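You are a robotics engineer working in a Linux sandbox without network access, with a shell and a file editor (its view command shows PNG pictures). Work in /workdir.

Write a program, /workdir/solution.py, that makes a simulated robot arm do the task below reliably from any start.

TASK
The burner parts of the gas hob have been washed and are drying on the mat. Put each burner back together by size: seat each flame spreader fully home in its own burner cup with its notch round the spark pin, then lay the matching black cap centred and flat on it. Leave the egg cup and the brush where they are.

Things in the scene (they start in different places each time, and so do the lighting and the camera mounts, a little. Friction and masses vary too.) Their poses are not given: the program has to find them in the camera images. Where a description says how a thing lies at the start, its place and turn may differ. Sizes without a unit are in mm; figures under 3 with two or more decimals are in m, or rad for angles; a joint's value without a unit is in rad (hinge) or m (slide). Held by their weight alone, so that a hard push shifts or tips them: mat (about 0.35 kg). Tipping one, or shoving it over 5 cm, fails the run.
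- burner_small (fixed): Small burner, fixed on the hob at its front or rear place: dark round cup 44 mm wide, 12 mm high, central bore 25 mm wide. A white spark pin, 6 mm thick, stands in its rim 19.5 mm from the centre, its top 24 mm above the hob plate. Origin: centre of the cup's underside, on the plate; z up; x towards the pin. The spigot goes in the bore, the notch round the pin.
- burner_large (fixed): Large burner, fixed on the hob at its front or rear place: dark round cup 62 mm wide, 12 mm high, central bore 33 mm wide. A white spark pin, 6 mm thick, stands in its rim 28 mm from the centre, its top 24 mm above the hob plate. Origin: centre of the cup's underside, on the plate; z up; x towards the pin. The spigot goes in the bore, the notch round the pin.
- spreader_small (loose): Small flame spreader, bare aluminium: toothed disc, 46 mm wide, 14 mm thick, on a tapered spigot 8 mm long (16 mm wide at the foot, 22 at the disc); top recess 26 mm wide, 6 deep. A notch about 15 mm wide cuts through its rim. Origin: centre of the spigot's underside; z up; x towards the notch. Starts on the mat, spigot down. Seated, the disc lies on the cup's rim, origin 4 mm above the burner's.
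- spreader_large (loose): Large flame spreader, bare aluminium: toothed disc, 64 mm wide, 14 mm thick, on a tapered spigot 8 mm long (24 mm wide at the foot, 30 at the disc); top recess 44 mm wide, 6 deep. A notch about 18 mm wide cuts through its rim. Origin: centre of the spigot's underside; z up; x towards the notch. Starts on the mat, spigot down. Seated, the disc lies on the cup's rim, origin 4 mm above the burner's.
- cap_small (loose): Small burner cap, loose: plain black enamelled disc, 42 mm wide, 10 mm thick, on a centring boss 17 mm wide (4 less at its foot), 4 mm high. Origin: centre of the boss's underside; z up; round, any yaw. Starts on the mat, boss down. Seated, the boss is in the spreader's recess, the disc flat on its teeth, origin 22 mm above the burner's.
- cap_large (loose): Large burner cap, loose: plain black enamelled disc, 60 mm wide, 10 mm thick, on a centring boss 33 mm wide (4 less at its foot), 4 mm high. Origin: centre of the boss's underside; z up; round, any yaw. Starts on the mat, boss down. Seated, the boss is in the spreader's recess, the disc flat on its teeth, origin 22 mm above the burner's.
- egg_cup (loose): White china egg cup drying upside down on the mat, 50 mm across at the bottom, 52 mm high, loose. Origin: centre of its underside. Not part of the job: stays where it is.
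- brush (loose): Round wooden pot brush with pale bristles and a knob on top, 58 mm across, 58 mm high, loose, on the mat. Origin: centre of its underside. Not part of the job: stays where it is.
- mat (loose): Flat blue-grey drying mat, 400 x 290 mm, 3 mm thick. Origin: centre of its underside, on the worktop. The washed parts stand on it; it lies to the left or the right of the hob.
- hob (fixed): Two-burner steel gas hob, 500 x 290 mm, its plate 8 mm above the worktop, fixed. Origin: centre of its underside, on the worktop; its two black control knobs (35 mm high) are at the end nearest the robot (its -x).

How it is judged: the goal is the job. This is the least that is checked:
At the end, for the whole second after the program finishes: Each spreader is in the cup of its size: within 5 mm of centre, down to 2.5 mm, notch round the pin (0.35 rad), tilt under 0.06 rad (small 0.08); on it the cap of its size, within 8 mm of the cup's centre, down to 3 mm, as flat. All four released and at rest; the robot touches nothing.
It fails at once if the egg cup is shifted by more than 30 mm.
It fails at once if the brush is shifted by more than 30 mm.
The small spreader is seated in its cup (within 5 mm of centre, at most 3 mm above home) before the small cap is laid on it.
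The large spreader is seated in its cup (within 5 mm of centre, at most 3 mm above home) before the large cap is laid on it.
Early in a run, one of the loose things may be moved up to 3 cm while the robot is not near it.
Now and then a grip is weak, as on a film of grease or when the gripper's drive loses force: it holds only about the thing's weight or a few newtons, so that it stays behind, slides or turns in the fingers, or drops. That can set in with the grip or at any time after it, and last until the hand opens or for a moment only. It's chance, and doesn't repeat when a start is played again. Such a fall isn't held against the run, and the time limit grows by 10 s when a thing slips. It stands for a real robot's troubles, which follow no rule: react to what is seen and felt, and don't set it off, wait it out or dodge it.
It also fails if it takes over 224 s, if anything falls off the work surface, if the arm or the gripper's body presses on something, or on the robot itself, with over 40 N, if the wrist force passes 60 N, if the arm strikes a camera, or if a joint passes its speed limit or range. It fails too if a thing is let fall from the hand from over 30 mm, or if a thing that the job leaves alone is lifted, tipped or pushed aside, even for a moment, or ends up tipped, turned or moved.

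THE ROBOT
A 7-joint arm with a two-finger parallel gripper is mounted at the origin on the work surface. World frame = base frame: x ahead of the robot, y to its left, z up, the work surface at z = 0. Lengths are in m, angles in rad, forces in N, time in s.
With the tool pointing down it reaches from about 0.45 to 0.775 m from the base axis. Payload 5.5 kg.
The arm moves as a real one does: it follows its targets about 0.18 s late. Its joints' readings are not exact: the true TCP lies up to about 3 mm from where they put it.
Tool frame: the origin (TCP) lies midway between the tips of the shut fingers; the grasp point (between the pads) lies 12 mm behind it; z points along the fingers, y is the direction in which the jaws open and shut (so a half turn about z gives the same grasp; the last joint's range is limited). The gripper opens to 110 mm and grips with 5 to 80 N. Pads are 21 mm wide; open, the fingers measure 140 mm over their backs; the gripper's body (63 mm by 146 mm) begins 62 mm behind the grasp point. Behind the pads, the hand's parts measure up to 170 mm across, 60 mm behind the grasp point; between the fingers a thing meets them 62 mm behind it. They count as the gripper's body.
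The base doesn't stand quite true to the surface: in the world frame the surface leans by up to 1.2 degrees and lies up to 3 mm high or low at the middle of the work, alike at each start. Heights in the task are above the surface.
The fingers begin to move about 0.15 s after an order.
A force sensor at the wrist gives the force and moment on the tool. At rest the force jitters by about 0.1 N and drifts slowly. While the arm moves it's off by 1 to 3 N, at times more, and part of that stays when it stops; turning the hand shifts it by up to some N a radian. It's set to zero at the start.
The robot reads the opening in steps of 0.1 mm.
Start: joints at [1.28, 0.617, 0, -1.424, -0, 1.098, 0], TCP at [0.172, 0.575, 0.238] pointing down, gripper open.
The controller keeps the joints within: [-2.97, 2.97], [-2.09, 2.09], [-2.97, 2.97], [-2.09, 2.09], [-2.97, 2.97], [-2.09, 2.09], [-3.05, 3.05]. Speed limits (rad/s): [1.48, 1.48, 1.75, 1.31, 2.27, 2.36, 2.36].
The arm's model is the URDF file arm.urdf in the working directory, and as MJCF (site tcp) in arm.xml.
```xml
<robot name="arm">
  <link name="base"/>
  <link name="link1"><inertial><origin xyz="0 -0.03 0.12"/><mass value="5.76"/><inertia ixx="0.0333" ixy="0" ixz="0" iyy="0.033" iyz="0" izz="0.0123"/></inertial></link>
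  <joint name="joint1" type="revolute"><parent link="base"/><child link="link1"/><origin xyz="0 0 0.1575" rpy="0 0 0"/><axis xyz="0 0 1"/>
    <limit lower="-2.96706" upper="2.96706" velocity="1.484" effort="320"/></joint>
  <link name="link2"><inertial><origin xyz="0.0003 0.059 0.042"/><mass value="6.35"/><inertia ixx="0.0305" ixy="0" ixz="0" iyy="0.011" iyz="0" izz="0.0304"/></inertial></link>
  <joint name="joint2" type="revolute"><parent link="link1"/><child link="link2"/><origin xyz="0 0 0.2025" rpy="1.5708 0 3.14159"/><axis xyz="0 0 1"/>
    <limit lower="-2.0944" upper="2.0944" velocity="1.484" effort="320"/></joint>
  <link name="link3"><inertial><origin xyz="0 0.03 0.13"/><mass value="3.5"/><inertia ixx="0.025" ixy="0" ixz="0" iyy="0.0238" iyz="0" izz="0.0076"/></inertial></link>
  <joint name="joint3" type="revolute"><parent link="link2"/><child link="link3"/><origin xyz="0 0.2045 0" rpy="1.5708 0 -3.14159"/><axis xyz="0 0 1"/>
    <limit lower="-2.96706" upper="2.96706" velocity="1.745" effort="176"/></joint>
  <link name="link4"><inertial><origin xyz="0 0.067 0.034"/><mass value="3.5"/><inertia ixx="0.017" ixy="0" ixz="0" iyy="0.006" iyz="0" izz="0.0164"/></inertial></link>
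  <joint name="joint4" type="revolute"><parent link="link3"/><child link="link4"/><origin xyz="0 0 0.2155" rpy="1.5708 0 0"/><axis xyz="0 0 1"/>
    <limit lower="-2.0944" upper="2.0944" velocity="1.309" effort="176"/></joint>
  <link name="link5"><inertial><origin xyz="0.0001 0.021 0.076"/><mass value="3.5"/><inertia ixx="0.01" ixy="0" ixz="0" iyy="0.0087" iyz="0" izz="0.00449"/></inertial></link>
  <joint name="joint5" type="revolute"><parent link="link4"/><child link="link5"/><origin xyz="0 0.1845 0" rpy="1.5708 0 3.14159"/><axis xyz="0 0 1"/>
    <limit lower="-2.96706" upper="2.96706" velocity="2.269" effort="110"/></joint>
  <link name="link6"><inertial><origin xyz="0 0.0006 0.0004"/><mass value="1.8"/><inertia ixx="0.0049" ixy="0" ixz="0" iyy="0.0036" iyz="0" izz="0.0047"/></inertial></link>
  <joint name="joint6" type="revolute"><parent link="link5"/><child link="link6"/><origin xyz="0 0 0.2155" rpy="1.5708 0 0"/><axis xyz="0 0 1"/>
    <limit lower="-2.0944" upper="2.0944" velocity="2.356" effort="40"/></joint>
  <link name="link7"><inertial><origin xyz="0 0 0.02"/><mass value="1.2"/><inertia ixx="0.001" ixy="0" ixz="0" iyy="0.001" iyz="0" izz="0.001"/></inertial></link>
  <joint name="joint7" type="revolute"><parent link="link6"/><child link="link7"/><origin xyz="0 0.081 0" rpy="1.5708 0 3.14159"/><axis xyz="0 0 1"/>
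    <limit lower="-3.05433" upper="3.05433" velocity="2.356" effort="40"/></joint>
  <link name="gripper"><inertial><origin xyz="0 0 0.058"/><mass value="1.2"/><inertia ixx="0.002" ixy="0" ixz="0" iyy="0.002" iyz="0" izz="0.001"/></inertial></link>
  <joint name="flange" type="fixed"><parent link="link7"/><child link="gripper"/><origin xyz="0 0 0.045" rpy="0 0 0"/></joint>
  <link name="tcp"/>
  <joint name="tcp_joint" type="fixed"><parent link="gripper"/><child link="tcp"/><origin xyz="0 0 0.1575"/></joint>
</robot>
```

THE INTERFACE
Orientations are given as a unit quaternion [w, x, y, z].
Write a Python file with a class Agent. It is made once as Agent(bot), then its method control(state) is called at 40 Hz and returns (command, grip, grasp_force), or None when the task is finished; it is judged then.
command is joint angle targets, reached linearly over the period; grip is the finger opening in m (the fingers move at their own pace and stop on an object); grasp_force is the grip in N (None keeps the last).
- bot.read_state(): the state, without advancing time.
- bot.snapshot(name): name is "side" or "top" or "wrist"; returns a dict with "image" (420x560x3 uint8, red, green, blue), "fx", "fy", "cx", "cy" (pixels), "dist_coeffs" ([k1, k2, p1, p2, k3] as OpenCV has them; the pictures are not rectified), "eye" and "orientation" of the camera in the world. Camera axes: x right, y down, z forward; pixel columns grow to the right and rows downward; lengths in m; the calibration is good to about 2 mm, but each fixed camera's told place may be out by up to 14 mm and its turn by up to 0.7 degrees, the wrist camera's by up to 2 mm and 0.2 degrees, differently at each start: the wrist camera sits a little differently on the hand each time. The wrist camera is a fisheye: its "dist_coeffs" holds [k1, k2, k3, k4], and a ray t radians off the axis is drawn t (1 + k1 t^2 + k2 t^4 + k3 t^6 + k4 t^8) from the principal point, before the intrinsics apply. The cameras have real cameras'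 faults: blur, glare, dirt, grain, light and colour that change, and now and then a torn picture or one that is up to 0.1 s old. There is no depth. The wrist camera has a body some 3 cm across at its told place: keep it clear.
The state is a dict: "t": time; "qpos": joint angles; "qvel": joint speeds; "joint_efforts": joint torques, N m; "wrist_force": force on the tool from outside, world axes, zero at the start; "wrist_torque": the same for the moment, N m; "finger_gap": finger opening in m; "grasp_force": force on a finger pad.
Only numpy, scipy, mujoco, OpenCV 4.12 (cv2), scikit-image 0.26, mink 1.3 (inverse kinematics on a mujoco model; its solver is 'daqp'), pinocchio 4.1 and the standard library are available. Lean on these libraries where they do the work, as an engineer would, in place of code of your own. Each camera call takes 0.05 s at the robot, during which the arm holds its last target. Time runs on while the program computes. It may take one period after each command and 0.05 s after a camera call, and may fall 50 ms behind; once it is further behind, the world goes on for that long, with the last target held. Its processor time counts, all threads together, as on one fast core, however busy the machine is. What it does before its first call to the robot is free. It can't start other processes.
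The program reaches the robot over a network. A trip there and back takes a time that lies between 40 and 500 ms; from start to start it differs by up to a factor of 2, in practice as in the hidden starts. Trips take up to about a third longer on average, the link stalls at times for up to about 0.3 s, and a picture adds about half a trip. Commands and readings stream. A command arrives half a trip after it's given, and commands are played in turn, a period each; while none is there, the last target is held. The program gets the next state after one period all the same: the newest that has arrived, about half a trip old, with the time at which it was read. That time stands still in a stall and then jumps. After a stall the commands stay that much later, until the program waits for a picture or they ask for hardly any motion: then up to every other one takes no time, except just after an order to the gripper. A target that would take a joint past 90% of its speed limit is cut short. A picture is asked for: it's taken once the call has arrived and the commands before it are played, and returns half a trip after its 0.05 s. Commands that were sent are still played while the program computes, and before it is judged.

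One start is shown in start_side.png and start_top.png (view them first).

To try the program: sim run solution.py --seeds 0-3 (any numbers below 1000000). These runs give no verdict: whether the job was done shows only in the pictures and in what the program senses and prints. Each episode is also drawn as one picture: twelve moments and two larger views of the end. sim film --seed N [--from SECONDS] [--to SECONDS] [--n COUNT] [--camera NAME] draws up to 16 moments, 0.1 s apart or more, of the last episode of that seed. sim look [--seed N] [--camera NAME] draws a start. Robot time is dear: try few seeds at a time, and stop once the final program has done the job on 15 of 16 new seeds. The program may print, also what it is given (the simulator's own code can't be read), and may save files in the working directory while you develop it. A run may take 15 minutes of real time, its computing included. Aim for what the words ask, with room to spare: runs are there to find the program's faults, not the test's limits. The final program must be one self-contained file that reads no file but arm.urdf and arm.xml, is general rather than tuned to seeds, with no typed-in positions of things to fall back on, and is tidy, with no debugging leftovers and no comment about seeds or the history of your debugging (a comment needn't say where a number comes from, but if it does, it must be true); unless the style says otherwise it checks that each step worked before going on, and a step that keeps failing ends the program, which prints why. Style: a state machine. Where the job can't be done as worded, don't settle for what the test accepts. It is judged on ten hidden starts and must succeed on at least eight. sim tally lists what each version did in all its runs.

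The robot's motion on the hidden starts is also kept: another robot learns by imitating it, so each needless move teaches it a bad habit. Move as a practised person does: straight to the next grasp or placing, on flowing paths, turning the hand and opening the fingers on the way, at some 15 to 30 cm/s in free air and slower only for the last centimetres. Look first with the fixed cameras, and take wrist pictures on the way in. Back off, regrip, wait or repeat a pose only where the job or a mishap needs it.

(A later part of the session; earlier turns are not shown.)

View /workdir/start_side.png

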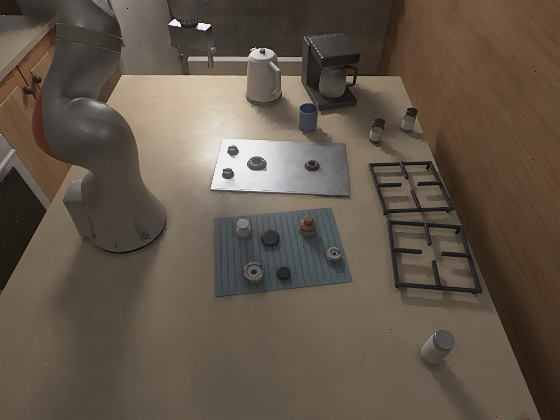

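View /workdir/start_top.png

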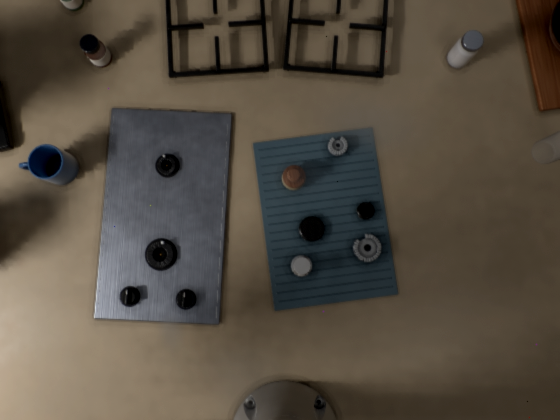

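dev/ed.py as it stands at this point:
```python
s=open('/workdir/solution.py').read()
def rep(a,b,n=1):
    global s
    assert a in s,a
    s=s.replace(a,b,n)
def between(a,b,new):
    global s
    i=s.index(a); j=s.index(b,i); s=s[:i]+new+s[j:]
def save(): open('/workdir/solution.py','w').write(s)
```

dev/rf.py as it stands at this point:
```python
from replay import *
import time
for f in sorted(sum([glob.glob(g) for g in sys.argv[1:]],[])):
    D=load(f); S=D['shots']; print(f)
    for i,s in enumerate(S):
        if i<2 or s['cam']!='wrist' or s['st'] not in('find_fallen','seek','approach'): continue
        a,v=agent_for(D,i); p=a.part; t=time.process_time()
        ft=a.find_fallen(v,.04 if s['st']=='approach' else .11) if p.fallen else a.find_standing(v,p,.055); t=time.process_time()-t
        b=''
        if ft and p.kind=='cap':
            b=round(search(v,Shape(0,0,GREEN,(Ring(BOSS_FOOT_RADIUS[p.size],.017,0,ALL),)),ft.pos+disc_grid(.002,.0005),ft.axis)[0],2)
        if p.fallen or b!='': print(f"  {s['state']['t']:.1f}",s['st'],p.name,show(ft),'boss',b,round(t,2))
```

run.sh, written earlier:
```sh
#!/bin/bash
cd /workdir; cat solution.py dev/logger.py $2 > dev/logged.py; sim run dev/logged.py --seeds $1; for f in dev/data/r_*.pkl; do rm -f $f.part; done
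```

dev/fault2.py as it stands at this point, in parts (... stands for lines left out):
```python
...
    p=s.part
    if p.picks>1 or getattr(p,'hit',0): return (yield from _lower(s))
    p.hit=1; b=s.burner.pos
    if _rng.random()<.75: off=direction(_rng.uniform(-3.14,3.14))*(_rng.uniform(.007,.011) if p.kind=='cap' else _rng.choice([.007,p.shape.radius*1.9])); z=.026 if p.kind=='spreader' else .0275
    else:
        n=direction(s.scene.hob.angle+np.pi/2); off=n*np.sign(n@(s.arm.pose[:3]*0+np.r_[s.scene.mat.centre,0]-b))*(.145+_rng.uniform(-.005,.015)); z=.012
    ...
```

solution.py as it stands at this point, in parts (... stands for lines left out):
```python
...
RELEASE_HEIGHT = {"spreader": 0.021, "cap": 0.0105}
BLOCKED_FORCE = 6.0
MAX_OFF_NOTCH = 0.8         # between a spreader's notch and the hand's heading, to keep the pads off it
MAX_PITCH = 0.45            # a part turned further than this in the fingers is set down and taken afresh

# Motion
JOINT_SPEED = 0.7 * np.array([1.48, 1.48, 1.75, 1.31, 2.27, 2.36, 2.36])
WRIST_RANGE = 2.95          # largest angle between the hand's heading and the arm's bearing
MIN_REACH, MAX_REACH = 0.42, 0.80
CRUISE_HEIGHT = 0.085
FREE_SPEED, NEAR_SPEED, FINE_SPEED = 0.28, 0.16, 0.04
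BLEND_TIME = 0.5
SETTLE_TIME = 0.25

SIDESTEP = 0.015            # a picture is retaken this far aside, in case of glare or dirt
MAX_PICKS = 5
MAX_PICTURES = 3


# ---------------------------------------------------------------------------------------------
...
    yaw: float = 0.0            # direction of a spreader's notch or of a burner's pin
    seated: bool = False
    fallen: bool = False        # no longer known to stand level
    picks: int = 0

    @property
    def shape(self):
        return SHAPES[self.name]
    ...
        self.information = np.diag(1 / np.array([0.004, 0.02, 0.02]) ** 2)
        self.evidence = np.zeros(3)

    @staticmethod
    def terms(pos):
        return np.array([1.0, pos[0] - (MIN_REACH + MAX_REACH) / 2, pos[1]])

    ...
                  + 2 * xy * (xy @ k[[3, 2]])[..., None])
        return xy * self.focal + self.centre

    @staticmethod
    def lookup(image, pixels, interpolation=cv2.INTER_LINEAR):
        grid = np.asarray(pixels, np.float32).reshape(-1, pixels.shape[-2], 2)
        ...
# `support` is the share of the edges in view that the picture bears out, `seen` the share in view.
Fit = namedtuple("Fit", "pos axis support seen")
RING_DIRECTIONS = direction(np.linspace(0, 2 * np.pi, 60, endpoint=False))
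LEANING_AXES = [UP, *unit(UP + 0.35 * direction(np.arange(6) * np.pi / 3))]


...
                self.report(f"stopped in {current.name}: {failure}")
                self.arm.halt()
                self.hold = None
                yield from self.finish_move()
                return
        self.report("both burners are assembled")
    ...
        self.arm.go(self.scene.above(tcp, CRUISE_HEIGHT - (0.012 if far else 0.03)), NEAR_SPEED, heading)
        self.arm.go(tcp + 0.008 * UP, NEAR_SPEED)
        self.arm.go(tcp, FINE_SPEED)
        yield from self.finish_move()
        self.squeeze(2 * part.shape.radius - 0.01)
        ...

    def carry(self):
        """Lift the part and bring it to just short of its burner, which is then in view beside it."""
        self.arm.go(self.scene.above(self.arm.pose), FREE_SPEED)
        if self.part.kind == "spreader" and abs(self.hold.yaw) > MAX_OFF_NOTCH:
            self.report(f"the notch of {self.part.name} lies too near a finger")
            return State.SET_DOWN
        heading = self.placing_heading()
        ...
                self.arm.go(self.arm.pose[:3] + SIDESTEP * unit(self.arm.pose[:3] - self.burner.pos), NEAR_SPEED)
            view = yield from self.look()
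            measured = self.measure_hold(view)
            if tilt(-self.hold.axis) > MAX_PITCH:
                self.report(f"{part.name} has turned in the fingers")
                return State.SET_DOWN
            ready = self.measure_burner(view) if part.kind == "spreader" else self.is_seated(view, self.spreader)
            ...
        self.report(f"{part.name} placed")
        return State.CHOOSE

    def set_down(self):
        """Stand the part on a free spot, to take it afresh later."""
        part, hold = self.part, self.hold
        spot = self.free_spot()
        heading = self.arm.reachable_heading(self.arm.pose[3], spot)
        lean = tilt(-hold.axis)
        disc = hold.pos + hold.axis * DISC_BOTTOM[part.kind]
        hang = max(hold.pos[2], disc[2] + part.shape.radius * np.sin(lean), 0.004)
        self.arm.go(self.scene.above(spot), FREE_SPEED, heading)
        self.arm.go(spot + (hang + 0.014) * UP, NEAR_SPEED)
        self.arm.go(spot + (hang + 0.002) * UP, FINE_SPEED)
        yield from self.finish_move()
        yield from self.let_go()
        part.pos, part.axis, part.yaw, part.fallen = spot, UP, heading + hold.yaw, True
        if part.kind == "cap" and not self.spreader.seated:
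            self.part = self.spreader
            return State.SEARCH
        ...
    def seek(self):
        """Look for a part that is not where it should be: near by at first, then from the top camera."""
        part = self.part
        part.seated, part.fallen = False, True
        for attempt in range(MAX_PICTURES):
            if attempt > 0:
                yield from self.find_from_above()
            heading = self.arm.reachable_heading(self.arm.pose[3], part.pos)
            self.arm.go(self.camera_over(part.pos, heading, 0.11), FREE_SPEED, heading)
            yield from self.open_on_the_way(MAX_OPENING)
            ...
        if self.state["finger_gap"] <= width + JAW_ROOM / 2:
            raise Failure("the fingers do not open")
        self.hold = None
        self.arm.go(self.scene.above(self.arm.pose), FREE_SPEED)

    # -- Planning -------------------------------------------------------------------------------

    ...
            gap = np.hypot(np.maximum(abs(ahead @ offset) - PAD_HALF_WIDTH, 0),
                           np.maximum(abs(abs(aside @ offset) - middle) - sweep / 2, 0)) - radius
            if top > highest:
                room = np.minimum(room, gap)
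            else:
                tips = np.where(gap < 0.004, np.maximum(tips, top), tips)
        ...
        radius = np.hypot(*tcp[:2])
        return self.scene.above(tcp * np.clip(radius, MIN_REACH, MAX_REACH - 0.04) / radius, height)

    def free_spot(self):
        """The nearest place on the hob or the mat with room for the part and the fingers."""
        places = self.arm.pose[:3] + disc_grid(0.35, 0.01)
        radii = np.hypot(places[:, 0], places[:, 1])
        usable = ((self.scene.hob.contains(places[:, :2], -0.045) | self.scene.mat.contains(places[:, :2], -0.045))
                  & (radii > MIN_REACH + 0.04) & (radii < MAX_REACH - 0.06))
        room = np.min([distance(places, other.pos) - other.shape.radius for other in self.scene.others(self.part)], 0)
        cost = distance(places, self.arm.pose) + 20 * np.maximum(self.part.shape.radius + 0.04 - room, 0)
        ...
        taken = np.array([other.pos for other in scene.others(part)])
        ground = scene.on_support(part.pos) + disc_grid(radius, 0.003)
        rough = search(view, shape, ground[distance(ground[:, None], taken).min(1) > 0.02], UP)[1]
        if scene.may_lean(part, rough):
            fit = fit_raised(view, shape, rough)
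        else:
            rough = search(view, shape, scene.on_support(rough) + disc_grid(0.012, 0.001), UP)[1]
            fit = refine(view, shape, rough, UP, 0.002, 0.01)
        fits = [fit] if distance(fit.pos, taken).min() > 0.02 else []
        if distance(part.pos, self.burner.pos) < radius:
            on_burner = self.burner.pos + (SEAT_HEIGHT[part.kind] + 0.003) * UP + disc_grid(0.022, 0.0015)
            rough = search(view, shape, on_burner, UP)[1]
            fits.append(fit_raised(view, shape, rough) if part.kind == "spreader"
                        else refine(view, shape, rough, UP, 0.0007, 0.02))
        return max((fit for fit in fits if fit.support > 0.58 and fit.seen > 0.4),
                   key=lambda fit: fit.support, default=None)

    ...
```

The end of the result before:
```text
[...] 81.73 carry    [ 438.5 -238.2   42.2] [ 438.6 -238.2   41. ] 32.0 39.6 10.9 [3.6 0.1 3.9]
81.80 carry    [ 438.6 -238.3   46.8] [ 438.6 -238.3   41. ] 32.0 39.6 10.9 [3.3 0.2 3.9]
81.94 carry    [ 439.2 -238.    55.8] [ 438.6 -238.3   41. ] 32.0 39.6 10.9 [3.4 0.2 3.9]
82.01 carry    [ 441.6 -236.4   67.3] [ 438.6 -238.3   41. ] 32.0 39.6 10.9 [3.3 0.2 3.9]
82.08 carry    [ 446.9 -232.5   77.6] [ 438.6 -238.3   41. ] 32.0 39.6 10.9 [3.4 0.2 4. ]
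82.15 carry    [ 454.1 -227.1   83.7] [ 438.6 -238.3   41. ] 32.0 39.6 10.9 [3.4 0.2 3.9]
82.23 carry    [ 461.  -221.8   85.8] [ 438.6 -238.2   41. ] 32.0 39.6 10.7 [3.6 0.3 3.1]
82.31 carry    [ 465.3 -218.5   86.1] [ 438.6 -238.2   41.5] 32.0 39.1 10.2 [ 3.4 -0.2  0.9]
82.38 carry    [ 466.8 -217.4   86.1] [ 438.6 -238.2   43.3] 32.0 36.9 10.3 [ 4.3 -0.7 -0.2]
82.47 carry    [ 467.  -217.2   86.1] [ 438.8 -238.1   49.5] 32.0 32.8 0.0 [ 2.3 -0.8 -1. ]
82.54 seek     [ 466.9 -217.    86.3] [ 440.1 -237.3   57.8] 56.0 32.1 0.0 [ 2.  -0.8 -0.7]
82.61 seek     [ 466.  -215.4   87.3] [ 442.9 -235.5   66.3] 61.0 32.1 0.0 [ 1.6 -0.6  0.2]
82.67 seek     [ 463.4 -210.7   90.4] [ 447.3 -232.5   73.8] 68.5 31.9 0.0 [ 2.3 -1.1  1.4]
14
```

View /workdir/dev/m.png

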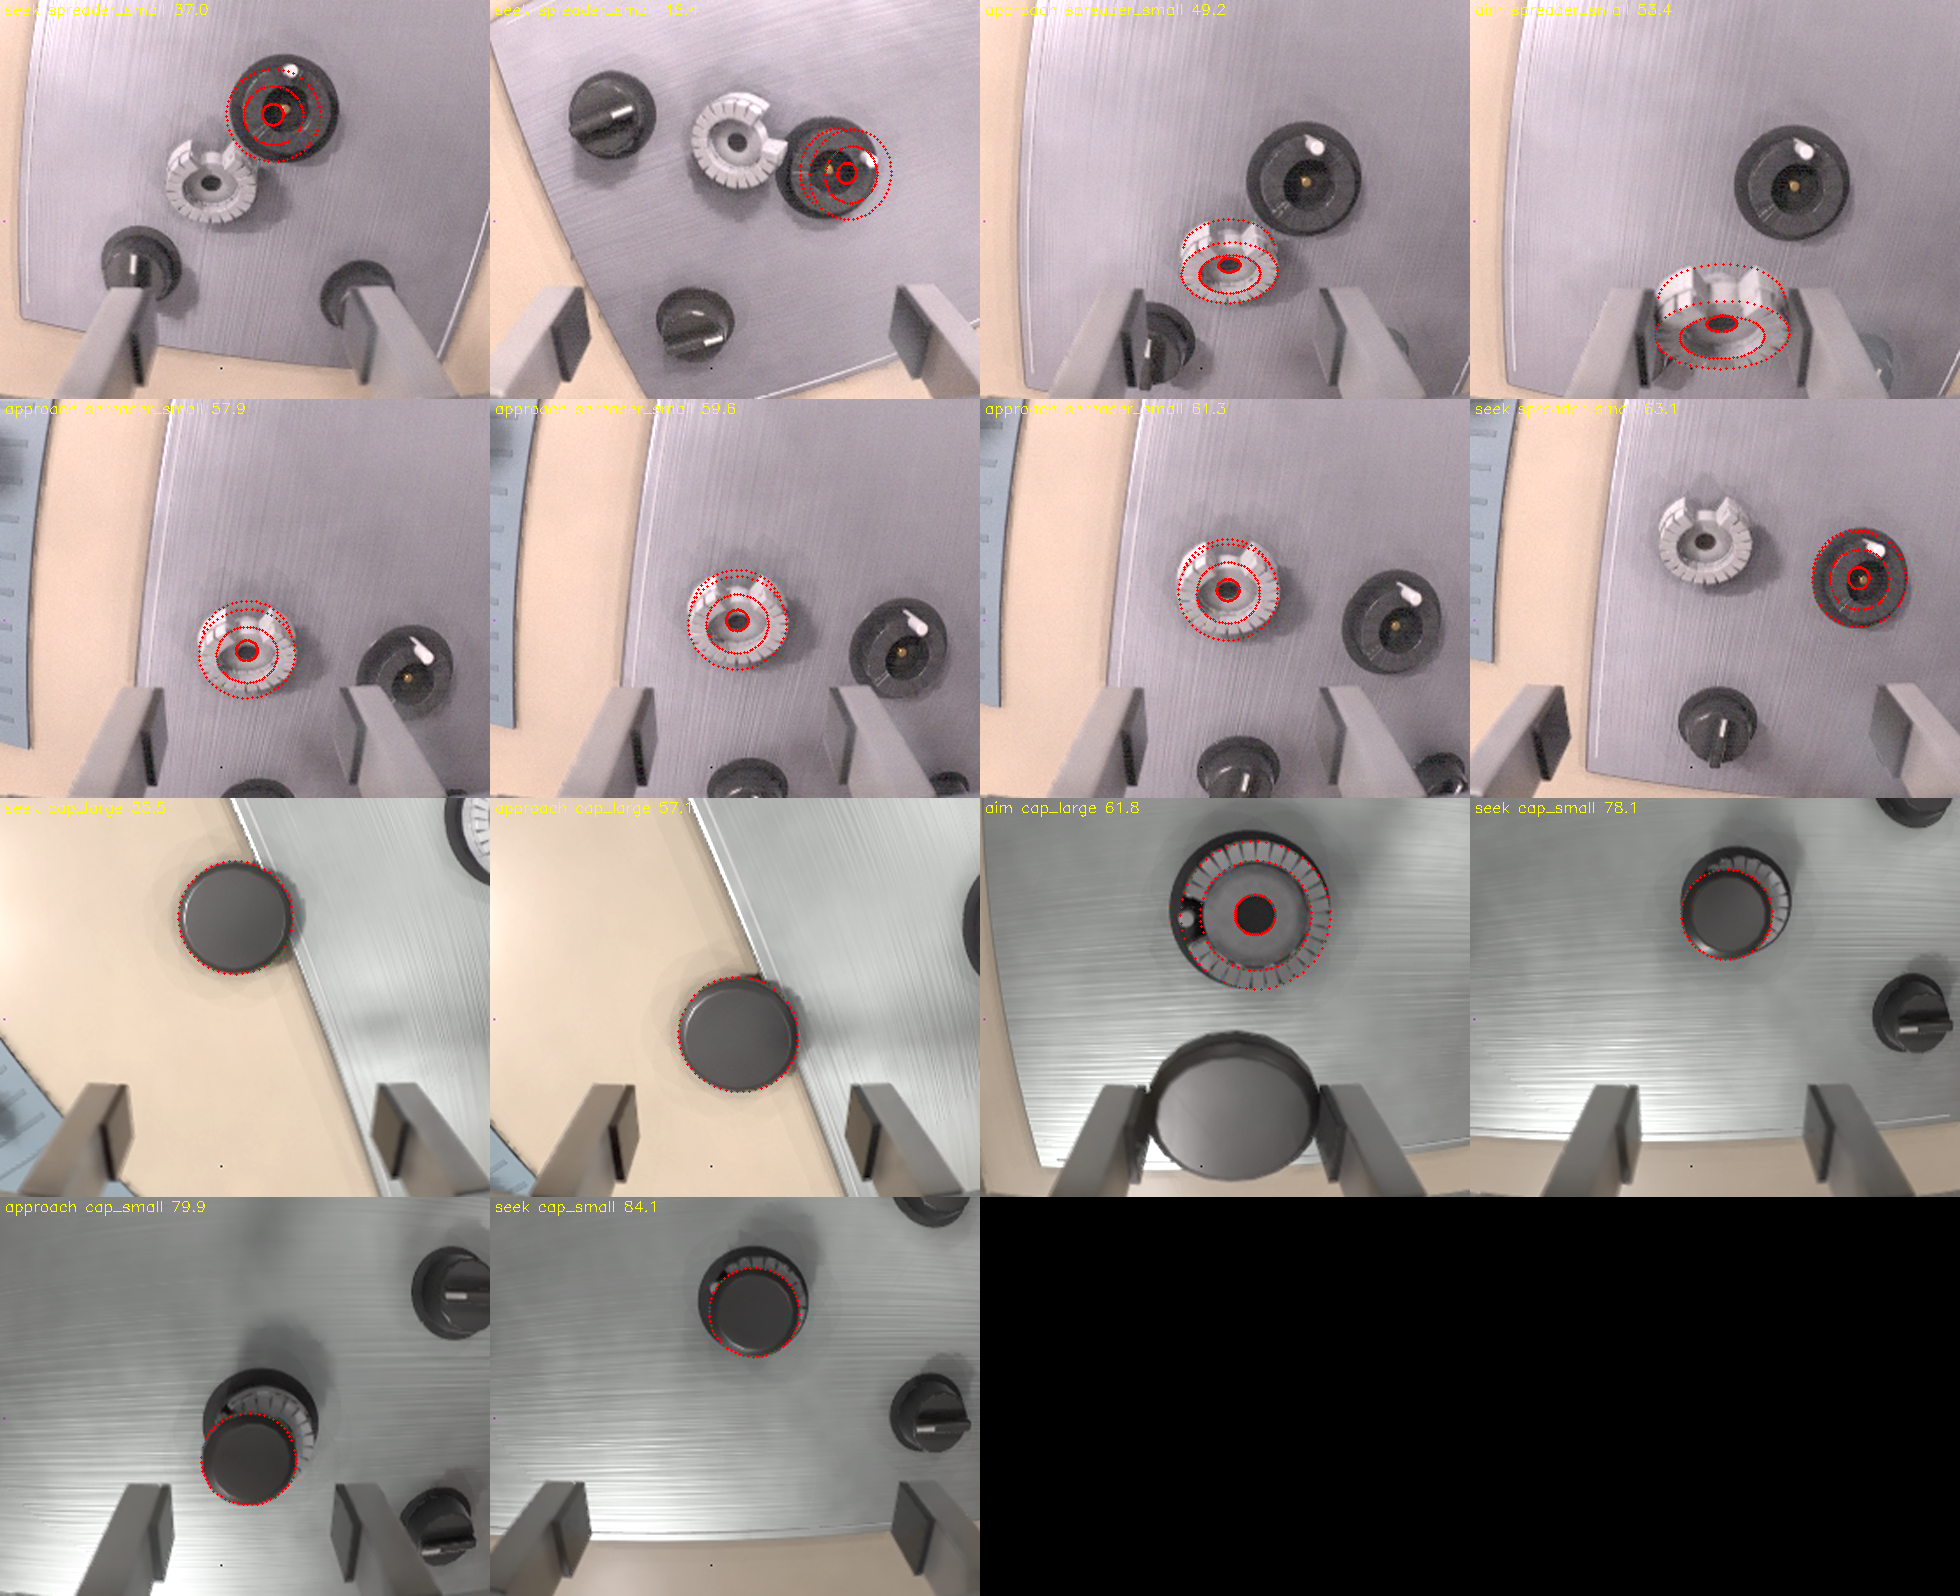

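```bash
cd /workdir; cat > dev/e7.py <<'E'
from ed import *
rep('''        if scene.may_lean(part, rough):
            fit''','''        if part.kind == "spreader" or scene.may_lean(part, rough):     # a spreader can rest on its own rim
            fit''')
rep("*unit(UP + 0.35 * direction(np.arange(6) * np.pi / 3))]","*unit(UP + 0.4 * direction(np.arange(8) * np.pi / 4))]")
rep('''        return max((fit for fit in fits if fit.support > 0.58 and''','''        needed = 0.65 if part.kind == "spreader" else 0.58
        return max((fit for fit in fits if fit.support > needed and''')
rep("(SEAT_HEIGHT[part.kind] + 0.003) * UP + disc_grid(0.022","(SEAT_HEIGHT[part.kind] + 0.0015) * UP + disc_grid(0.022")
rep("MAX_PITCH = 0.45 ","MAX_PITCH = 0.6  ")
rep('''            if tilt(-self.hold.axis) > MAX_PITCH:
''','''            lean = tilt(-self.hold.axis)
            if lean > MAX_PITCH or (lean > 0.15 and not self.arm.reaches(self.burner.pos, self.arm.pose[3], self.hold.pitch)):
''')
rep('''    @staticmethod
    def reachable_heading''','''    def reaches(self, pos, heading, pitch):
        """Whether the TCP can be at each `pos` so turned, with the elbow neither straight nor fully bent."""
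        wrist = pos - WRIST_TO_TCP * tool_rotation(heading, pitch)[:, 2]
        span = np.linalg.norm(wrist - SHOULDER_HEIGHT * UP, axis=-1)
        return (span > MIN_REACH) & (span < MAX_REACH)

    @staticmethod
    def reachable_heading''')
rep("MIN_REACH, MAX_REACH = 0.42, 0.80\n","SHOULDER_HEIGHT, WRIST_TO_TCP = 0.36, 0.2835\nMIN_REACH, MAX_REACH = 0.42, 0.80\n")
between("    def set_down(self):","        yield from self.finish_move()",'''    def set_down(self):
        """Stand the part level on a free spot, to take it afresh later."""
        part, hold = self.part, self.hold
        pitch = np.clip(hold.pitch, -MAX_PITCH, MAX_PITCH)
        spot = self.free_spot(pitch)
        heading = self.arm.reachable_heading(self.arm.pose[3], spot)
        rotation = tool_rotation(heading, pitch)
        lean = tilt(rotation @ hold.axis)
        rim_below_origin = part.shape.radius * np.sin(lean) - DISC_BOTTOM[part.kind] * np.cos(lean)
        tcp = spot + (max(rim_below_origin, 0) + 0.002) * UP - rotation @ hold.pos
        tcp[2] = max(tcp[2], spot[2] + RELEASE_HEIGHT[part.kind] + PAD_HALF_WIDTH * abs(np.sin(pitch)))
        self.arm.go(self.scene.above(tcp), FREE_SPEED, heading, pitch)
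        self.arm.go(tcp + 0.012 * UP, NEAR_SPEED, heading, pitch)
        self.arm.go(tcp, FINE_SPEED, heading, pitch)
''')
between("    def free_spot(self):","        room = np.min",'''    def free_spot(self, pitch):
        """The nearest place on the hob or the mat with room for the part and for the hand at this pitch."""
        places = self.scene.above(self.arm.pose, 0.02) + disc_grid(0.35, 0.01)
        heading = self.arm.pose[3]
        usable = ((self.scene.hob.contains(places[:, :2], -0.045) | self.scene.mat.contains(places[:, :2], -0.045))
                  & self.arm.reaches(places, heading, pitch) & self.arm.reaches(places, heading, 0.0))
''')
rep("    picks: int = 0\n","    picks: int = 0\n    searches: int = 0\n")
rep("MAX_PICKS = 5\n","MAX_PICKS = 5\nMAX_SEARCHES = 6\n")
rep('''        part.seated, part.fallen = False, True
        for attempt''','''        part.seated, part.fallen = False, True
        part.searches += 1
        if part.searches > MAX_SEARCHES:
            raise Failure(f"{part.name} has been lost {MAX_SEARCHES} times")
        for attempt''')
rep('''        self.arm.go(self.scene.above(self.arm.pose), FREE_SPEED)

    # -- Planning''','''        self.arm.go(self.scene.above(self.arm.pose), FREE_SPEED, pitch=self.arm.pose[4])

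    # -- Planning''')
save()
E
python dev/e7.py; python dev/rf.py 'dev/data/r_*243943*' | head -24; mv dev/data/r_* dev/b
python - <<'E'
s=open('dev/fault2.py').read()
s=s.replace("if _rng.random()<.75:","if True:").replace("_rng.choice([.007,p.shape.radius*1.9])","_rng.choice([.008,p.shape.radius*1.9,p.shape.radius*1.9])")
open('dev/fault2.py','w').write(s)
E
dev/run.sh 14-16 dev/fault2.py | grep -v "hold0" | cut -c1-150 | grep -v "sup 0.[1-5]"
```

```text
dev/data/r_1799220113566243943.pkl
  15.4 seek spreader_large [648.2 -12.5  -1.9] ax [-0.   0.1] sup 0.83 seen 1.00 boss  0.17
  17.6 approach spreader_large [648.2 -12.4  -1.5] ax [ 0.5 -0.1] sup 0.80 seen 1.00 boss  0.09
  37.0 seek spreader_small [ 410.  -150.8   10.5] ax [-21.8  -5.2] sup 0.74 seen 1.00 boss  0.24
  46.4 seek spreader_small None boss  0.23
  49.2 approach spreader_small [ 411.7 -150.5   14.5] ax [-24.   -6.2] sup 0.72 seen 1.00 boss  0.09
  57.9 approach spreader_small [458.4 -90.   14.1] ax [-23.8  -7. ] sup 0.75 seen 1.00 boss  0.09
  59.6 approach spreader_small [459.1 -90.1  15.8] ax [-24.3  -6.8] sup 0.74 seen 1.00 boss  0.09
  61.3 approach spreader_small [458.8 -90.2  15.9] ax [-23.7  -7. ] sup 0.74 seen 1.00 boss  0.09
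  63.1 seek spreader_small [458.1 -90.7  13.5] ax [-24.2  -5.7] sup 0.74 seen 1.00 boss  0.26
  65.4 approach spreader_small None boss  0.19
  67.3 approach spreader_small None boss  0.19
  69.2 approach spreader_small None boss  0.19
  71.2 seek spreader_small [457.1 -89.2   9.2] ax [-20.8  -6.8] sup 0.77 seen 1.00 boss  0.27
  73.6 approach spreader_small [458.4 -89.8  15.2] ax [-22.8  -5.3] sup 0.73 seen 1.00 boss  0.09
  75.4 approach spreader_small [457.9 -89.9  13.9] ax [-23.1  -7.1] sup 0.75 seen 1.00 boss  0.1
  77.1 approach spreader_small [458.  -90.2  13.8] ax [-23.4  -6.5] sup 0.77 seen 1.00 boss  0.09
  79.0 seek spreader_small [457.9 -90.7  13.3] ax [-23.9  -5.2] sup 0.74 seen 1.00 boss  0.25
  81.5 approach spreader_small [458.4 -90.2  14.4] ax [-23.6  -6.5] sup 0.76 seen 1.00 boss  0.09
  83.1 approach spreader_small [458.2 -90.6  13.7] ax [-23.9  -6. ] sup 0.74 seen 1.00 boss  0.09
  84.9 approach spreader_small [457.8 -90.6  13.4] ax [-22.8  -6.2] sup 0.74 seen 1.00 boss  0.09
  86.6 seek spreader_small [458.  -90.6  13.3] ax [-23.9  -6.2] sup 0.75 seen 1.00 boss  0.25
  95.7 seek spreader_small [457.3 -89.7  13.6] ax [-22.   -7.4] sup 0.77 seen 1.00 boss  0.23
  104.8 seek spreader_small [457.4 -89.6  13.8] ax [-22.4  -7.6] sup 0.76 seen 1.00 boss  0.24
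seed 14: ran (82.15 s, 2.46 s of it while the program computed)
  peaks (forces smoothed over 0.04 s; joint_speed as a share of its limit): {'wrist_N': 7.82, 'joint_speed': 0.63}
  printed:
    /workdir/dev/data/r_1799220247813635811.pkl
          fit spreader_large [445.  112.8   5.5] tilt 0.2 sup 0.82 seen 1.00
          lean spreader_large [ 621.4 -122.8   69.4] tilt 0.4 sup 0.67 seen 0.94 [(0.67, 0), (0.66, 1), (0.66, 1), (0.55, 45)]
          fit burner_large [ 656.4 -174.4    4.4] tilt 0.1 sup 0.98 seen 1.00
          hold [ 0.1  0.1 15.9] axis [ -0.1  -0.4 -57.3] yaw -0.8 pin -13.0 gap 63.8 err [-2.4 -0.6 -0.2]
       inject spreader_large [ 4.7 -6.5  0. ]
      12.7 s  spreader_large slipped from the fingers
       -> seek 12.7
          lean spreader_large [ 657.2 -173.     9.4] tilt 0.1 sup 0.86 seen 1.00 [(0.86, 0), (0.85, 3), (0.82, 10), (0.85, 8)]
      14.8 s  spreader_large lies in its seat
          fit spreader_small [657.5 115.6   2.6] tilt 0.2 sup 0.80 seen 1.00
          lean spreader_small [ 433.4 -137.4   68. ] tilt 0.5 sup 0.66 seen 0.93 [(0.66, 0), (0.67, 2), (0.67, 2), (0.53, 31)]
          fit burner_small [ 446.8 -182.5    8.8] tilt 0.1 sup 0.94 seen 0.82
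          hold [-0.2  0.1 15.7] axis [ -0.4   0.1 -57.3] yaw 0.0 pin 10.0 gap 45.6 err [-2.4 -0.5 -0.3]
       inject spreader_small [ 3.3 -7.3  0. ]
      25.1 s  spreader_small slipped from the fingers
       -> seek 25.1
          lean spreader_small [ 449.4 -182.2   15. ] tilt 0.1 sup 0.87 seen 1.00 [(0.87, 0), (0.87, 2), (0.87, 9), (0.86, 7)]
      27.4 s  spreader_small lies in its seat
          fit cap_small [446.6 235.9   6.8] tilt 0.0 sup 0.91 seen 1.00
          lean cap_small [ 427.4 -142.    78.9] tilt 0.1 sup 0.88 seen 0.77 [(0.88, 0), (0.86, 2), (0.86, 2), (0.79, 55)]
          lean spreader_small [ 449.3 -181.4   15. ] tilt 0.2 sup 0.78 seen 1.00 [(0.78, 0), (0.69, 23), (0.79, 2), (0.79, 7)]
          hold [-0.6 -0.1  6.7] axis [ -0.1   0.1 -57.3] yaw -11.9 pin 10.0 gap 40.5 err [-2.4 -0.6 -0.4]
       inject cap_small [ 1.6 10.4  0. ]
      38.4 s  cap_small slipped from the fingers
       -> seek 38.4
          fit cap_small [ 448.4 -174.5   32.5] tilt 2.8 sup 0.79 seen 1.00
          fit cap_small [ 448.7 -174.8   32.3] tilt 0.1 sup 0.81 seen 1.00
          fit cap_small [ 447.8 -174.3   32.4] tilt 0.4 sup 0.72 seen 1.00
      45.6 s  cap_small slipped from the fingers
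       -> seek 45.6
          fit cap_small [ 449.4 -174.8   37.7] tilt 2.4 sup 0.71 seen 1.00
          fit cap_small [ 449.2 -176.    32.5] tilt 0.0 sup 0.63 seen 1.00
          fit cap_small [ 448.2 -176.2   32.4] tilt 0.3 sup 0.67 seen 1.00
          lean cap_small [ 421.6 -146.8   78.5] tilt 12.0 sup 0.85 seen 0.77 [(0.64, 0), (0.84, 11), (0.84, 11), (0.85, 12)]
          lean spreader_small [ 449.2 -183.    14.2] tilt 0.1 sup 0.78 seen 1.00 [(0.78, 0), (0.72, 15), (0.79, 1), (0.65, 15)]
          hold [0.4 1.2 7. ] axis [ -3.6 -11.4 -56. ] yaw -11.7 pin 10.0 gap 40.5 err [-2.4 -0.6 -0.3]
      55.8 s  cap_small placed
          fit cap_large [645.2 243.9   3.3] tilt 0.0 sup 0.92 seen 1.00
          lean cap_large [ 621.6 -117.9   74.7] tilt 0.3 sup 0.80 seen 0.77 [(0.8, 0), (0.88, 2), (0.87, 2), (0.88, 3)]
          lean spreader_large [ 656.8 -172.5    9.5] tilt 0.4 sup 0.77 seen 1.00 [(0.77, 0), (0.78, 2), (0.62, 14), (0.59, 21)]
          hold [-0.1  0.2  6.9] axis [ -0.2   0.  -57.3] yaw -11.6 pin -13.0 gap 58.5 err [-2.4 -0.5 -0.3]
       inject cap_large [5.4 6.6 0. ]
      67.0 s  cap_large slipped from the fingers
       -> seek 67.0
          fit cap_large [ 661.1 -168.5   31.2] tilt 2.0 sup 0.72 seen 1.00
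          lean cap_large [ 650.5 -198.5   12.6] tilt 22.5 sup 0.62 seen 1.00 [(0.52, 0), (0.51, 24), (0.47, 21), (0.62, 23)]
          fit cap_large [ 660.8 -168.8   28.3] tilt 0.2 sup 0.71 seen 1.00
          fit cap_large [ 660.5 -169.    27.9] tilt 0.1 sup 0.79 seen 1.00
          lean cap_large [ 606.6 -139.4   74.7] tilt 0.2 sup 0.79 seen 0.77 [(0.79, 0), (0.82, 2), (0.83, 2), (0.82, 3)]
          lean spreader_large [ 657.5 -172.2   10. ] tilt 0.6 sup 0.78 seen 1.00 [(0.78, 1), (0.69, 12), (0.8, 3), (0.69, 15)]
          hold [0.  0.2 6.9] axis [ -0.2  -0.1 -57.3] yaw -11.9 pin -13.0 gap 58.5 err [-2.4 -0.5 -0.2]
      77.9 s  cap_large placed
          fit cap_large [ 656.3 -174.2   27.4] tilt 1.7 sup 0.84 seen 1.00
          fit cap_small [ 447.  -182.5   30.2] tilt 0.9 sup 0.88 seen 1.00
      80.5 s  both burners are assembled
seed 15: ran (111.34 s, 3.81 s of it while the program computed)
  peaks (forces smoothed over 0.04 s; joint_speed as a share of its limit): {'wrist_N': 4.33, 'joint_speed': 0.62}
  printed:
    /workdir/dev/data/r_1799220248013144730.pkl
          fit spreader_large [ 397.9 -168.7    4.8] tilt 0.2 sup 0.82 seen 1.00
          lean spreader_large [344.9 243.2  69.7] tilt 0.5 sup 0.67 seen 0.94 [(0.67, 1), (0.67, 1), (0.68, 1), (0.55, 54)]
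          fit burner_large [373.6 306.   13.3] tilt 0.3 sup 0.97 seen 0.98
          hold [-0.3 -0.2 15.8] axis [ -0.3   0.4 -57.3] yaw -0.5 pin -9.0 gap 63.8 err [-1.3 -2.8  0.5]
       inject spreader_large [ 4.7 60.6  0. ]
      14.4 s  spreader_large slipped from the fingers
       -> seek 14.4
          lean spreader_large [378.9 374.4  12.2] tilt 0.1 sup 0.81 seen 1.00 [(0.81, 0), (0.79, 2), (0.82, 13), (0.82, 11)]
          lean spreader_large [379.3 374.6  13.6] tilt 0.3 sup 0.82 seen 1.00 [(0.82, 0), (0.84, 5), (0.84, 2), (0.83, 5)]
          lean spreader_large [364.2 375.9  73.7] tilt 0.9 sup 0.72 seen 0.95 [(0.72, 1), (0.74, 3), (0.73, 3), (0.55, 53)]
          fit burner_large [373.  306.4  13.1] tilt 0.2 sup 0.96 seen 1.00
          hold [-0.1 -0.1 16.2] axis [ -0.9   0.1 -57.3] yaw 0.7 pin -10.0 gap 63.8 err [-1.3 -2.8  0.5]
      25.1 s  spreader_large placed
          fit spreader_small [ 506.1 -293.1    2.4] tilt 0.1 sup 0.83 seen 1.00
          lean spreader_small [575.1 252.6  72.3] tilt 0.2 sup 0.72 seen 0.93 [(0.72, 0), (0.71, 1), (0.71, 1), (0.72, 1)]
          fit burner_small [583.6 294.2  10.2] tilt 0.1 sup 0.98 seen 0.93
          hold [-0.2 -0.1 16. ] axis [ -0.    0.2 -57.3] yaw 0.8 pin 0.0 gap 45.6 err [-1.3 -2.8  0.5]
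       inject spreader_small [33.7 27.8  0. ]
      37.4 s  spreader_small slipped from the fingers
       -> seek 37.4
          lean spreader_small [619.8 326.1   9.5] tilt 0.1 sup 0.84 seen 1.00 [(0.84, 0), (0.84, 2), (0.81, 10), (0.8, 5)]
          lean spreader_small [620.4 326.5   9.9] tilt 0.2 sup 0.81 seen 1.00 [(0.81, 0), (0.8, 6), (0.81, 6), (0.8, 4)]
          lean spreader_small [568.8 339.2  70.3] tilt 0.5 sup 0.72 seen 0.93 [(0.72, 0), (0.73, 1), (0.73, 1), (0.74, 2)]
          fit burner_small [583.2 294.6   9.6] tilt 0.1 sup 0.97 seen 0.92
          hold [ 0.1 -0.  16.9] axis [ -0.5   0.1 -57.3] yaw -8.9 pin -1.0 gap 45.8 err [-1.3 -2.8  0.5]
      48.3 s  spreader_small placed
          fit cap_small [ 599.6 -311.1    1.1] tilt 0.0 sup 0.89 seen 1.00
          lean cap_small [583.6 249.   80.3] tilt 0.2 sup 0.89 seen 0.75 [(0.89, 0), (0.89, 1), (0.9, 1), (0.91, 3)]
          lean spreader_small [583.8 294.8  14.9] tilt 0.1 sup 0.80 seen 1.00 [(0.8, 0), (0.73, 13), (0.8, 1), (0.75, 12)]
          hold [-0.4  0.1  6.6] axis [ -0.1  -0.1 -57.3] yaw -25.1 pin -1.0 gap 40.5 err [-1.3 -2.8  0.5]
       inject cap_small [-5.1  5.5  0. ]
      60.6 s  cap_small slipped from the fingers
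       -> seek 60.6
          fit cap_small [578.5 299.3  33.2] tilt 1.0 sup 0.76 seen 1.00
          fit cap_small [578.6 299.4  33.1] tilt 0.1 sup 0.77 seen 1.00
          lean cap_small [575.2 296.6  31. ] tilt 24.7 sup 0.78 seen 1.00 [(0.46, 0), (0.54, 15), (0.78, 25), (0.54, 17)]
          fit cap_small [578.2 299.3  33.4] tilt 0.6 sup 0.83 seen 1.00
      67.7 s  cap_small slipped from the fingers
       -> seek 67.7
          fit cap_small [580.4 296.   37.2] tilt 0.6 sup 0.70 seen 1.00
          fit cap_small [580.1 295.3  33.4] tilt 0.1 sup 0.63 seen 1.00
          lean cap_small [575.1 292.7  20.4] tilt 17.2 sup 0.60 seen 1.00 [(0.24, 0), (0.6, 17), (0.56, 18), (0.34, 21)]
          fit cap_small [581.8 295.9  32.9] tilt 0.2 sup 0.82 seen 1.00
          lean cap_small [548.8 319.6  79.5] tilt 0.1 sup 0.92 seen 0.75 [(0.92, 0), (0.92, 1), (0.92, 1), (0.92, 2)]
          lean spreader_small [584.2 293.4  14.7] tilt 0.3 sup 0.85 seen 1.00 [(0.85, 0), (0.86, 3), (0.84, 5), (0.83, 5)]
          hold [-0.4 -0.   7.3] axis [  0.1  -0.1 -57.3] yaw -25.8 pin -1.0 gap 39.9 err [-1.3 -2.8  0.4]
      77.6 s  cap_small placed
          fit cap_large [ 591.2 -398.8    0.6] tilt 0.0 sup 0.86 seen 1.00
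          lean cap_large [383.7 240.8  83.8] tilt 0.2 sup 0.80 seen 0.75 [(0.8, 0), (0.83, 1), (0.83, 1), (0.83, 2)]
          lean spreader_large [373.9 306.9  18.3] tilt 0.1 sup 0.83 seen 1.00 [(0.83, 0), (0.82, 0), (0.67, 23), (0.63, 17)]
          hold [-0.5  0.   6.3] axis [ -0.2  -0.1 -57.3] yaw -25.4 pin -10.0 gap 58.5 err [-1.3 -2.8  0.5]
       inject cap_large [ 7.2 -7.1  0. ]
      90.7 s  cap_large slipped from the fingers
       -> seek 90.7
          fit cap_large [379.4 299.4  38.2] tilt 1.4 sup 0.77 seen 1.00
          fit cap_large [379.5 299.6  36.9] tilt 0.1 sup 0.77 seen 1.00
          fit cap_large [379.5 299.3  36.9] tilt 0.5 sup 0.70 seen 1.00
      97.6 s  cap_large slipped from the fingers
       -> seek 97.6
          fit cap_large [377.5 302.3  36.3] tilt 1.2 sup 0.77 seen 1.00
          fit cap_large [377.7 302.3  36.5] tilt 0.0 sup 0.76 seen 1.00
          fit cap_large [377.9 302.7  36.4] tilt 0.3 sup 0.82 seen 1.00
          lean cap_large [338.9 256.7  82.7] tilt 0.1 sup 0.81 seen 0.77 [(0.81, 0), (0.83, 0), (0.83, 0), (0.59, 29)]
          lean spreader_large [374.1 306.9  17.6] tilt 0.1 sup 0.86 seen 1.00 [(0.86, 0), (0.8, 13), (0.86, 1), (0.79, 15)]
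          hold [-0.6 -0.3  7.4] axis [  0.1   0.  -57.3] yaw -26.1 pin -10.0 gap 58.0 err [-1.3 -2.8  0.5]
     107.6 s  cap_large placed
          fit cap_large [371.  307.3  35.1] tilt 1.4 sup 0.79 seen 0.95
          fit cap_small [580.5 294.   31.3] tilt 1.0 sup 0.71 seen 1.00
     109.7 s  both burners are assembled
seed 16: ran (115.32 s, 4.0 s of it while the program computed)
  peaks (forces smoothed over 0.04 s; joint_speed as a share of its limit): {'wrist_N': 5.91, 'joint_speed': 0.69}
  printed:
    /workdir/dev/data/r_1799220247943349974.pkl
          fit spreader_small [363.4 217.1   7.8] tilt 0.0 sup 0.81 seen 1.00
          lean spreader_small [ 389.6 -232.5   70. ] tilt 0.5 sup 0.67 seen 0.93 [(0.67, 0), (0.68, 1), (0.68, 1), (0.54, 40)]
          fit burner_small [ 393.  -276.2    9.8] tilt 0.1 sup 0.98 seen 0.98
          hold [-0.  -0.2 16. ] axis [ -0.3   0.3 -57.3] yaw 1.3 pin -20.0 gap 45.6 err [-2.7 -1.3  0.2]
       inject spreader_small [-30.   31.8   0. ]
      12.3 s  spreader_small slipped from the fingers
       -> seek 12.3
          lean spreader_small [ 357.2 -239.5   10.1] tilt 22.5 sup 0.74 seen 1.00 [(0.56, 0), (0.74, 23), (0.5, 21), (0.73, 23)]
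          lean spreader_small [ 357.6 -240.1   11.4] tilt 24.6 sup 0.73 seen 1.00 [(0.45, 0), (0.73, 24), (0.73, 25), (0.54, 20)]
          lean spreader_small [ 364.4 -248.5   77.8] tilt 25.0 sup 0.68 seen 0.91 [(0.68, 25), (0.69, 26), (0.67, 26), (0.66, 24)]
          fit burner_small [ 393.  -276.3    9.7] tilt 0.0 sup 0.99 seen 1.00
          hold [-7.1 -0.1  8.6] axis [ 24.2  -0.2 -51.9] yaw 1.7 pin -21.0 gap 45.9 err [-2.7 -1.3  0.4]
      22.4 s  spreader_small placed
          fit spreader_large [630.8 178.3   3.1] tilt 0.1 sup 0.82 seen 1.00
      28.9 s  spreader_large slipped from the fingers
       -> seek 28.9
          lean spreader_large [633.7 176.5   2.1] tilt 0.0 sup 0.84 seen 1.00 [(0.84, 0), (0.8, 13), (0.84, 0), (0.81, 12)]
          lean spreader_large [634.  176.7   3.2] tilt 0.2 sup 0.81 seen 1.00 [(0.81, 0), (0.76, 5), (0.8, 1), (0.73, 10)]
      35.6 s  spreader_large slipped from the fingers
       -> seek 35.6
          lean spreader_large [634.4 173.9   2.1] tilt 0.0 sup 0.84 seen 1.00 [(0.84, 0), (0.85, 1), (0.8, 12), (0.79, 13)]
          lean spreader_large [634.7 174.1   3. ] tilt 0.2 sup 0.81 seen 1.00 [(0.81, 0), (0.78, 4), (0.81, 1), (0.72, 13)]
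          lean spreader_large [ 574.4 -212.2   67.4] tilt 0.4 sup 0.69 seen 0.94 [(0.69, 0), (0.69, 1), (0.69, 1), (0.6, 54)]
          fit burner_large [ 602.3 -281.     5. ] tilt 0.2 sup 0.92 seen 1.00
          hold [ 0.   0.1 16.3] axis [ -0.4  -0.2 -57.3] yaw 0.1 pin 8.0 gap 63.8 err [-2.5 -1.3  0.5]
      47.0 s  spreader_large placed
          fit cap_small [513.9 247.    5.5] tilt 0.0 sup 0.90 seen 1.00
          lean cap_small [ 379.8 -229.5   80.8] tilt 0.2 sup 0.82 seen 0.73 [(0.82, 0), (0.8, 2), (0.8, 2), (0.82, 3)]
          lean spreader_small [ 395.5 -274.1   16.4] tilt 0.4 sup 0.80 seen 0.98 [(0.8, 0), (0.81, 3), (0.6, 30), (0.79, 2)]
          hold [-1.2  0.   5.8] axis [ -0.2   0.1 -57.3] yaw -8.5 pin -21.0 gap 40.5 err [-2.5 -1.4  0.4]
       inject cap_small [-0.7 10.9  0. ]
      58.3 s  cap_small slipped from the fingers
       -> seek 58.3
          fit cap_small [ 393.1 -268.5   33.9] tilt 2.9 sup 0.78 seen 1.00
          fit cap_small [ 393.4 -268.8   33.3] tilt 0.1 sup 0.78 seen 1.00
          lean cap_small [ 383.9 -269.2   19.5] tilt 14.0 sup 0.65 seen 1.00 [(0.48, 0), (0.58, 20), (0.65, 14), (0.65, 22)]
          fit cap_small [ 392.6 -268.3   33.4] tilt 0.5 sup 0.78 seen 1.00
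      64.8 s  cap_small slipped from the fingers
       -> seek 64.8
          fit cap_small [ 393.  -270.7   34.9] tilt 1.8 sup 0.69 seen 1.00
          fit cap_small [ 392.6 -271.1   33.3] tilt 0.1 sup 0.66 seen 1.00
          lean cap_small [ 384.4 -271.4   21. ] tilt 17.8 sup 0.65 seen 1.00 [(0.54, 0), (0.65, 18), (0.62, 12), (0.65, 14)]
          fit cap_small [ 392.4 -270.3   33.3] tilt 0.3 sup 0.70 seen 1.00
      71.0 s  cap_small slipped from the fingers
       -> seek 71.0
          fit cap_small [ 393.1 -270.5   35. ] tilt 3.5 sup 0.75 seen 1.00
          fit cap_small [ 393.3 -271.    33.3] tilt 0.1 sup 0.73 seen 1.00
          lean cap_small [ 382.9 -272.7   16.1] tilt 23.1 sup 0.64 seen 1.00 [(0.5, 0), (0.59, 19), (0.61, 13), (0.64, 23)]
          fit cap_small [ 392.7 -270.4   33.4] tilt 0.4 sup 0.69 seen 1.00
      77.4 s  cap_small slipped from the fingers
       -> seek 77.4
          fit cap_small [ 393.4 -273.    34.9] tilt 1.5 sup 0.72 seen 1.00
      89.1 s  cap_small lies in its seat
          fit cap_large [374.6 343.4   8.7] tilt 0.0 sup 0.93 seen 1.00
          lean cap_large [ 536.6 -283.5   75.4] tilt 0.2 sup 0.82 seen 0.78 [(0.82, 0), (0.83, 1), (0.83, 1), (0.61, 12)]
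          lean spreader_large [ 601.6 -280.1   10.2] tilt 0.6 sup 0.82 seen 1.00 [(0.82, 1), (0.83, 3), (0.55, 20), (0.59, 27)]
          hold [-0.3  0.3  6.9] axis [ -0.2   0.  -57.3] yaw -73.3 pin 8.0 gap 58.3 err [-2.6 -1.4  0.4]
       inject cap_large [7.1 0.1 0. ]
     101.6 s  cap_large slipped from the fingers
       -> seek 101.6
          fit cap_large [ 608.8 -280.3   28.9] tilt 0.3 sup 0.84 seen 1.00
          fit cap_large [ 608.9 -280.3   28.6] tilt 0.1 sup 0.84 seen 1.00
          fit cap_large [ 608.5 -279.9   28.5] tilt 0.1 sup 0.87 seen 1.00
          lean cap_large [ 636.9 -330.1   75.4] tilt 0.2 sup 0.88 seen 0.77 [(0.88, 0), (0.9, 1), (0.9, 1), (0.59, 53)]
          lean spreader_large [ 602.7 -280.4   10.5] tilt 0.3 sup 0.79 seen 1.00 [(0.79, 0), (0.71, 24), (0.78, 4), (0.76, 9)]
          hold [-0.3  0.1  6.8] axis [ -0.1  -0.1 -57.3] yaw -73.5 pin 8.0 gap 58.2 err [-2.6 -1.4  0.4]
     111.5 s  cap_large placed
          fit cap_large [ 601.7 -282.    28.7] tilt 1.3 sup 0.87 seen 1.00
          fit cap_small [ 393.8 -272.4   32.9] tilt 0.8 sup 0.85 seen 1.00
     113.7 s  both burners are assembled
seed 14 drawn, picture: /workdir/pics/film_30_14.png
seed 15 drawn, picture: /workdir/pics/film_30_15.png
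seed 16 drawn, picture: /workdir/pics/film_30_16.png
3 run
```

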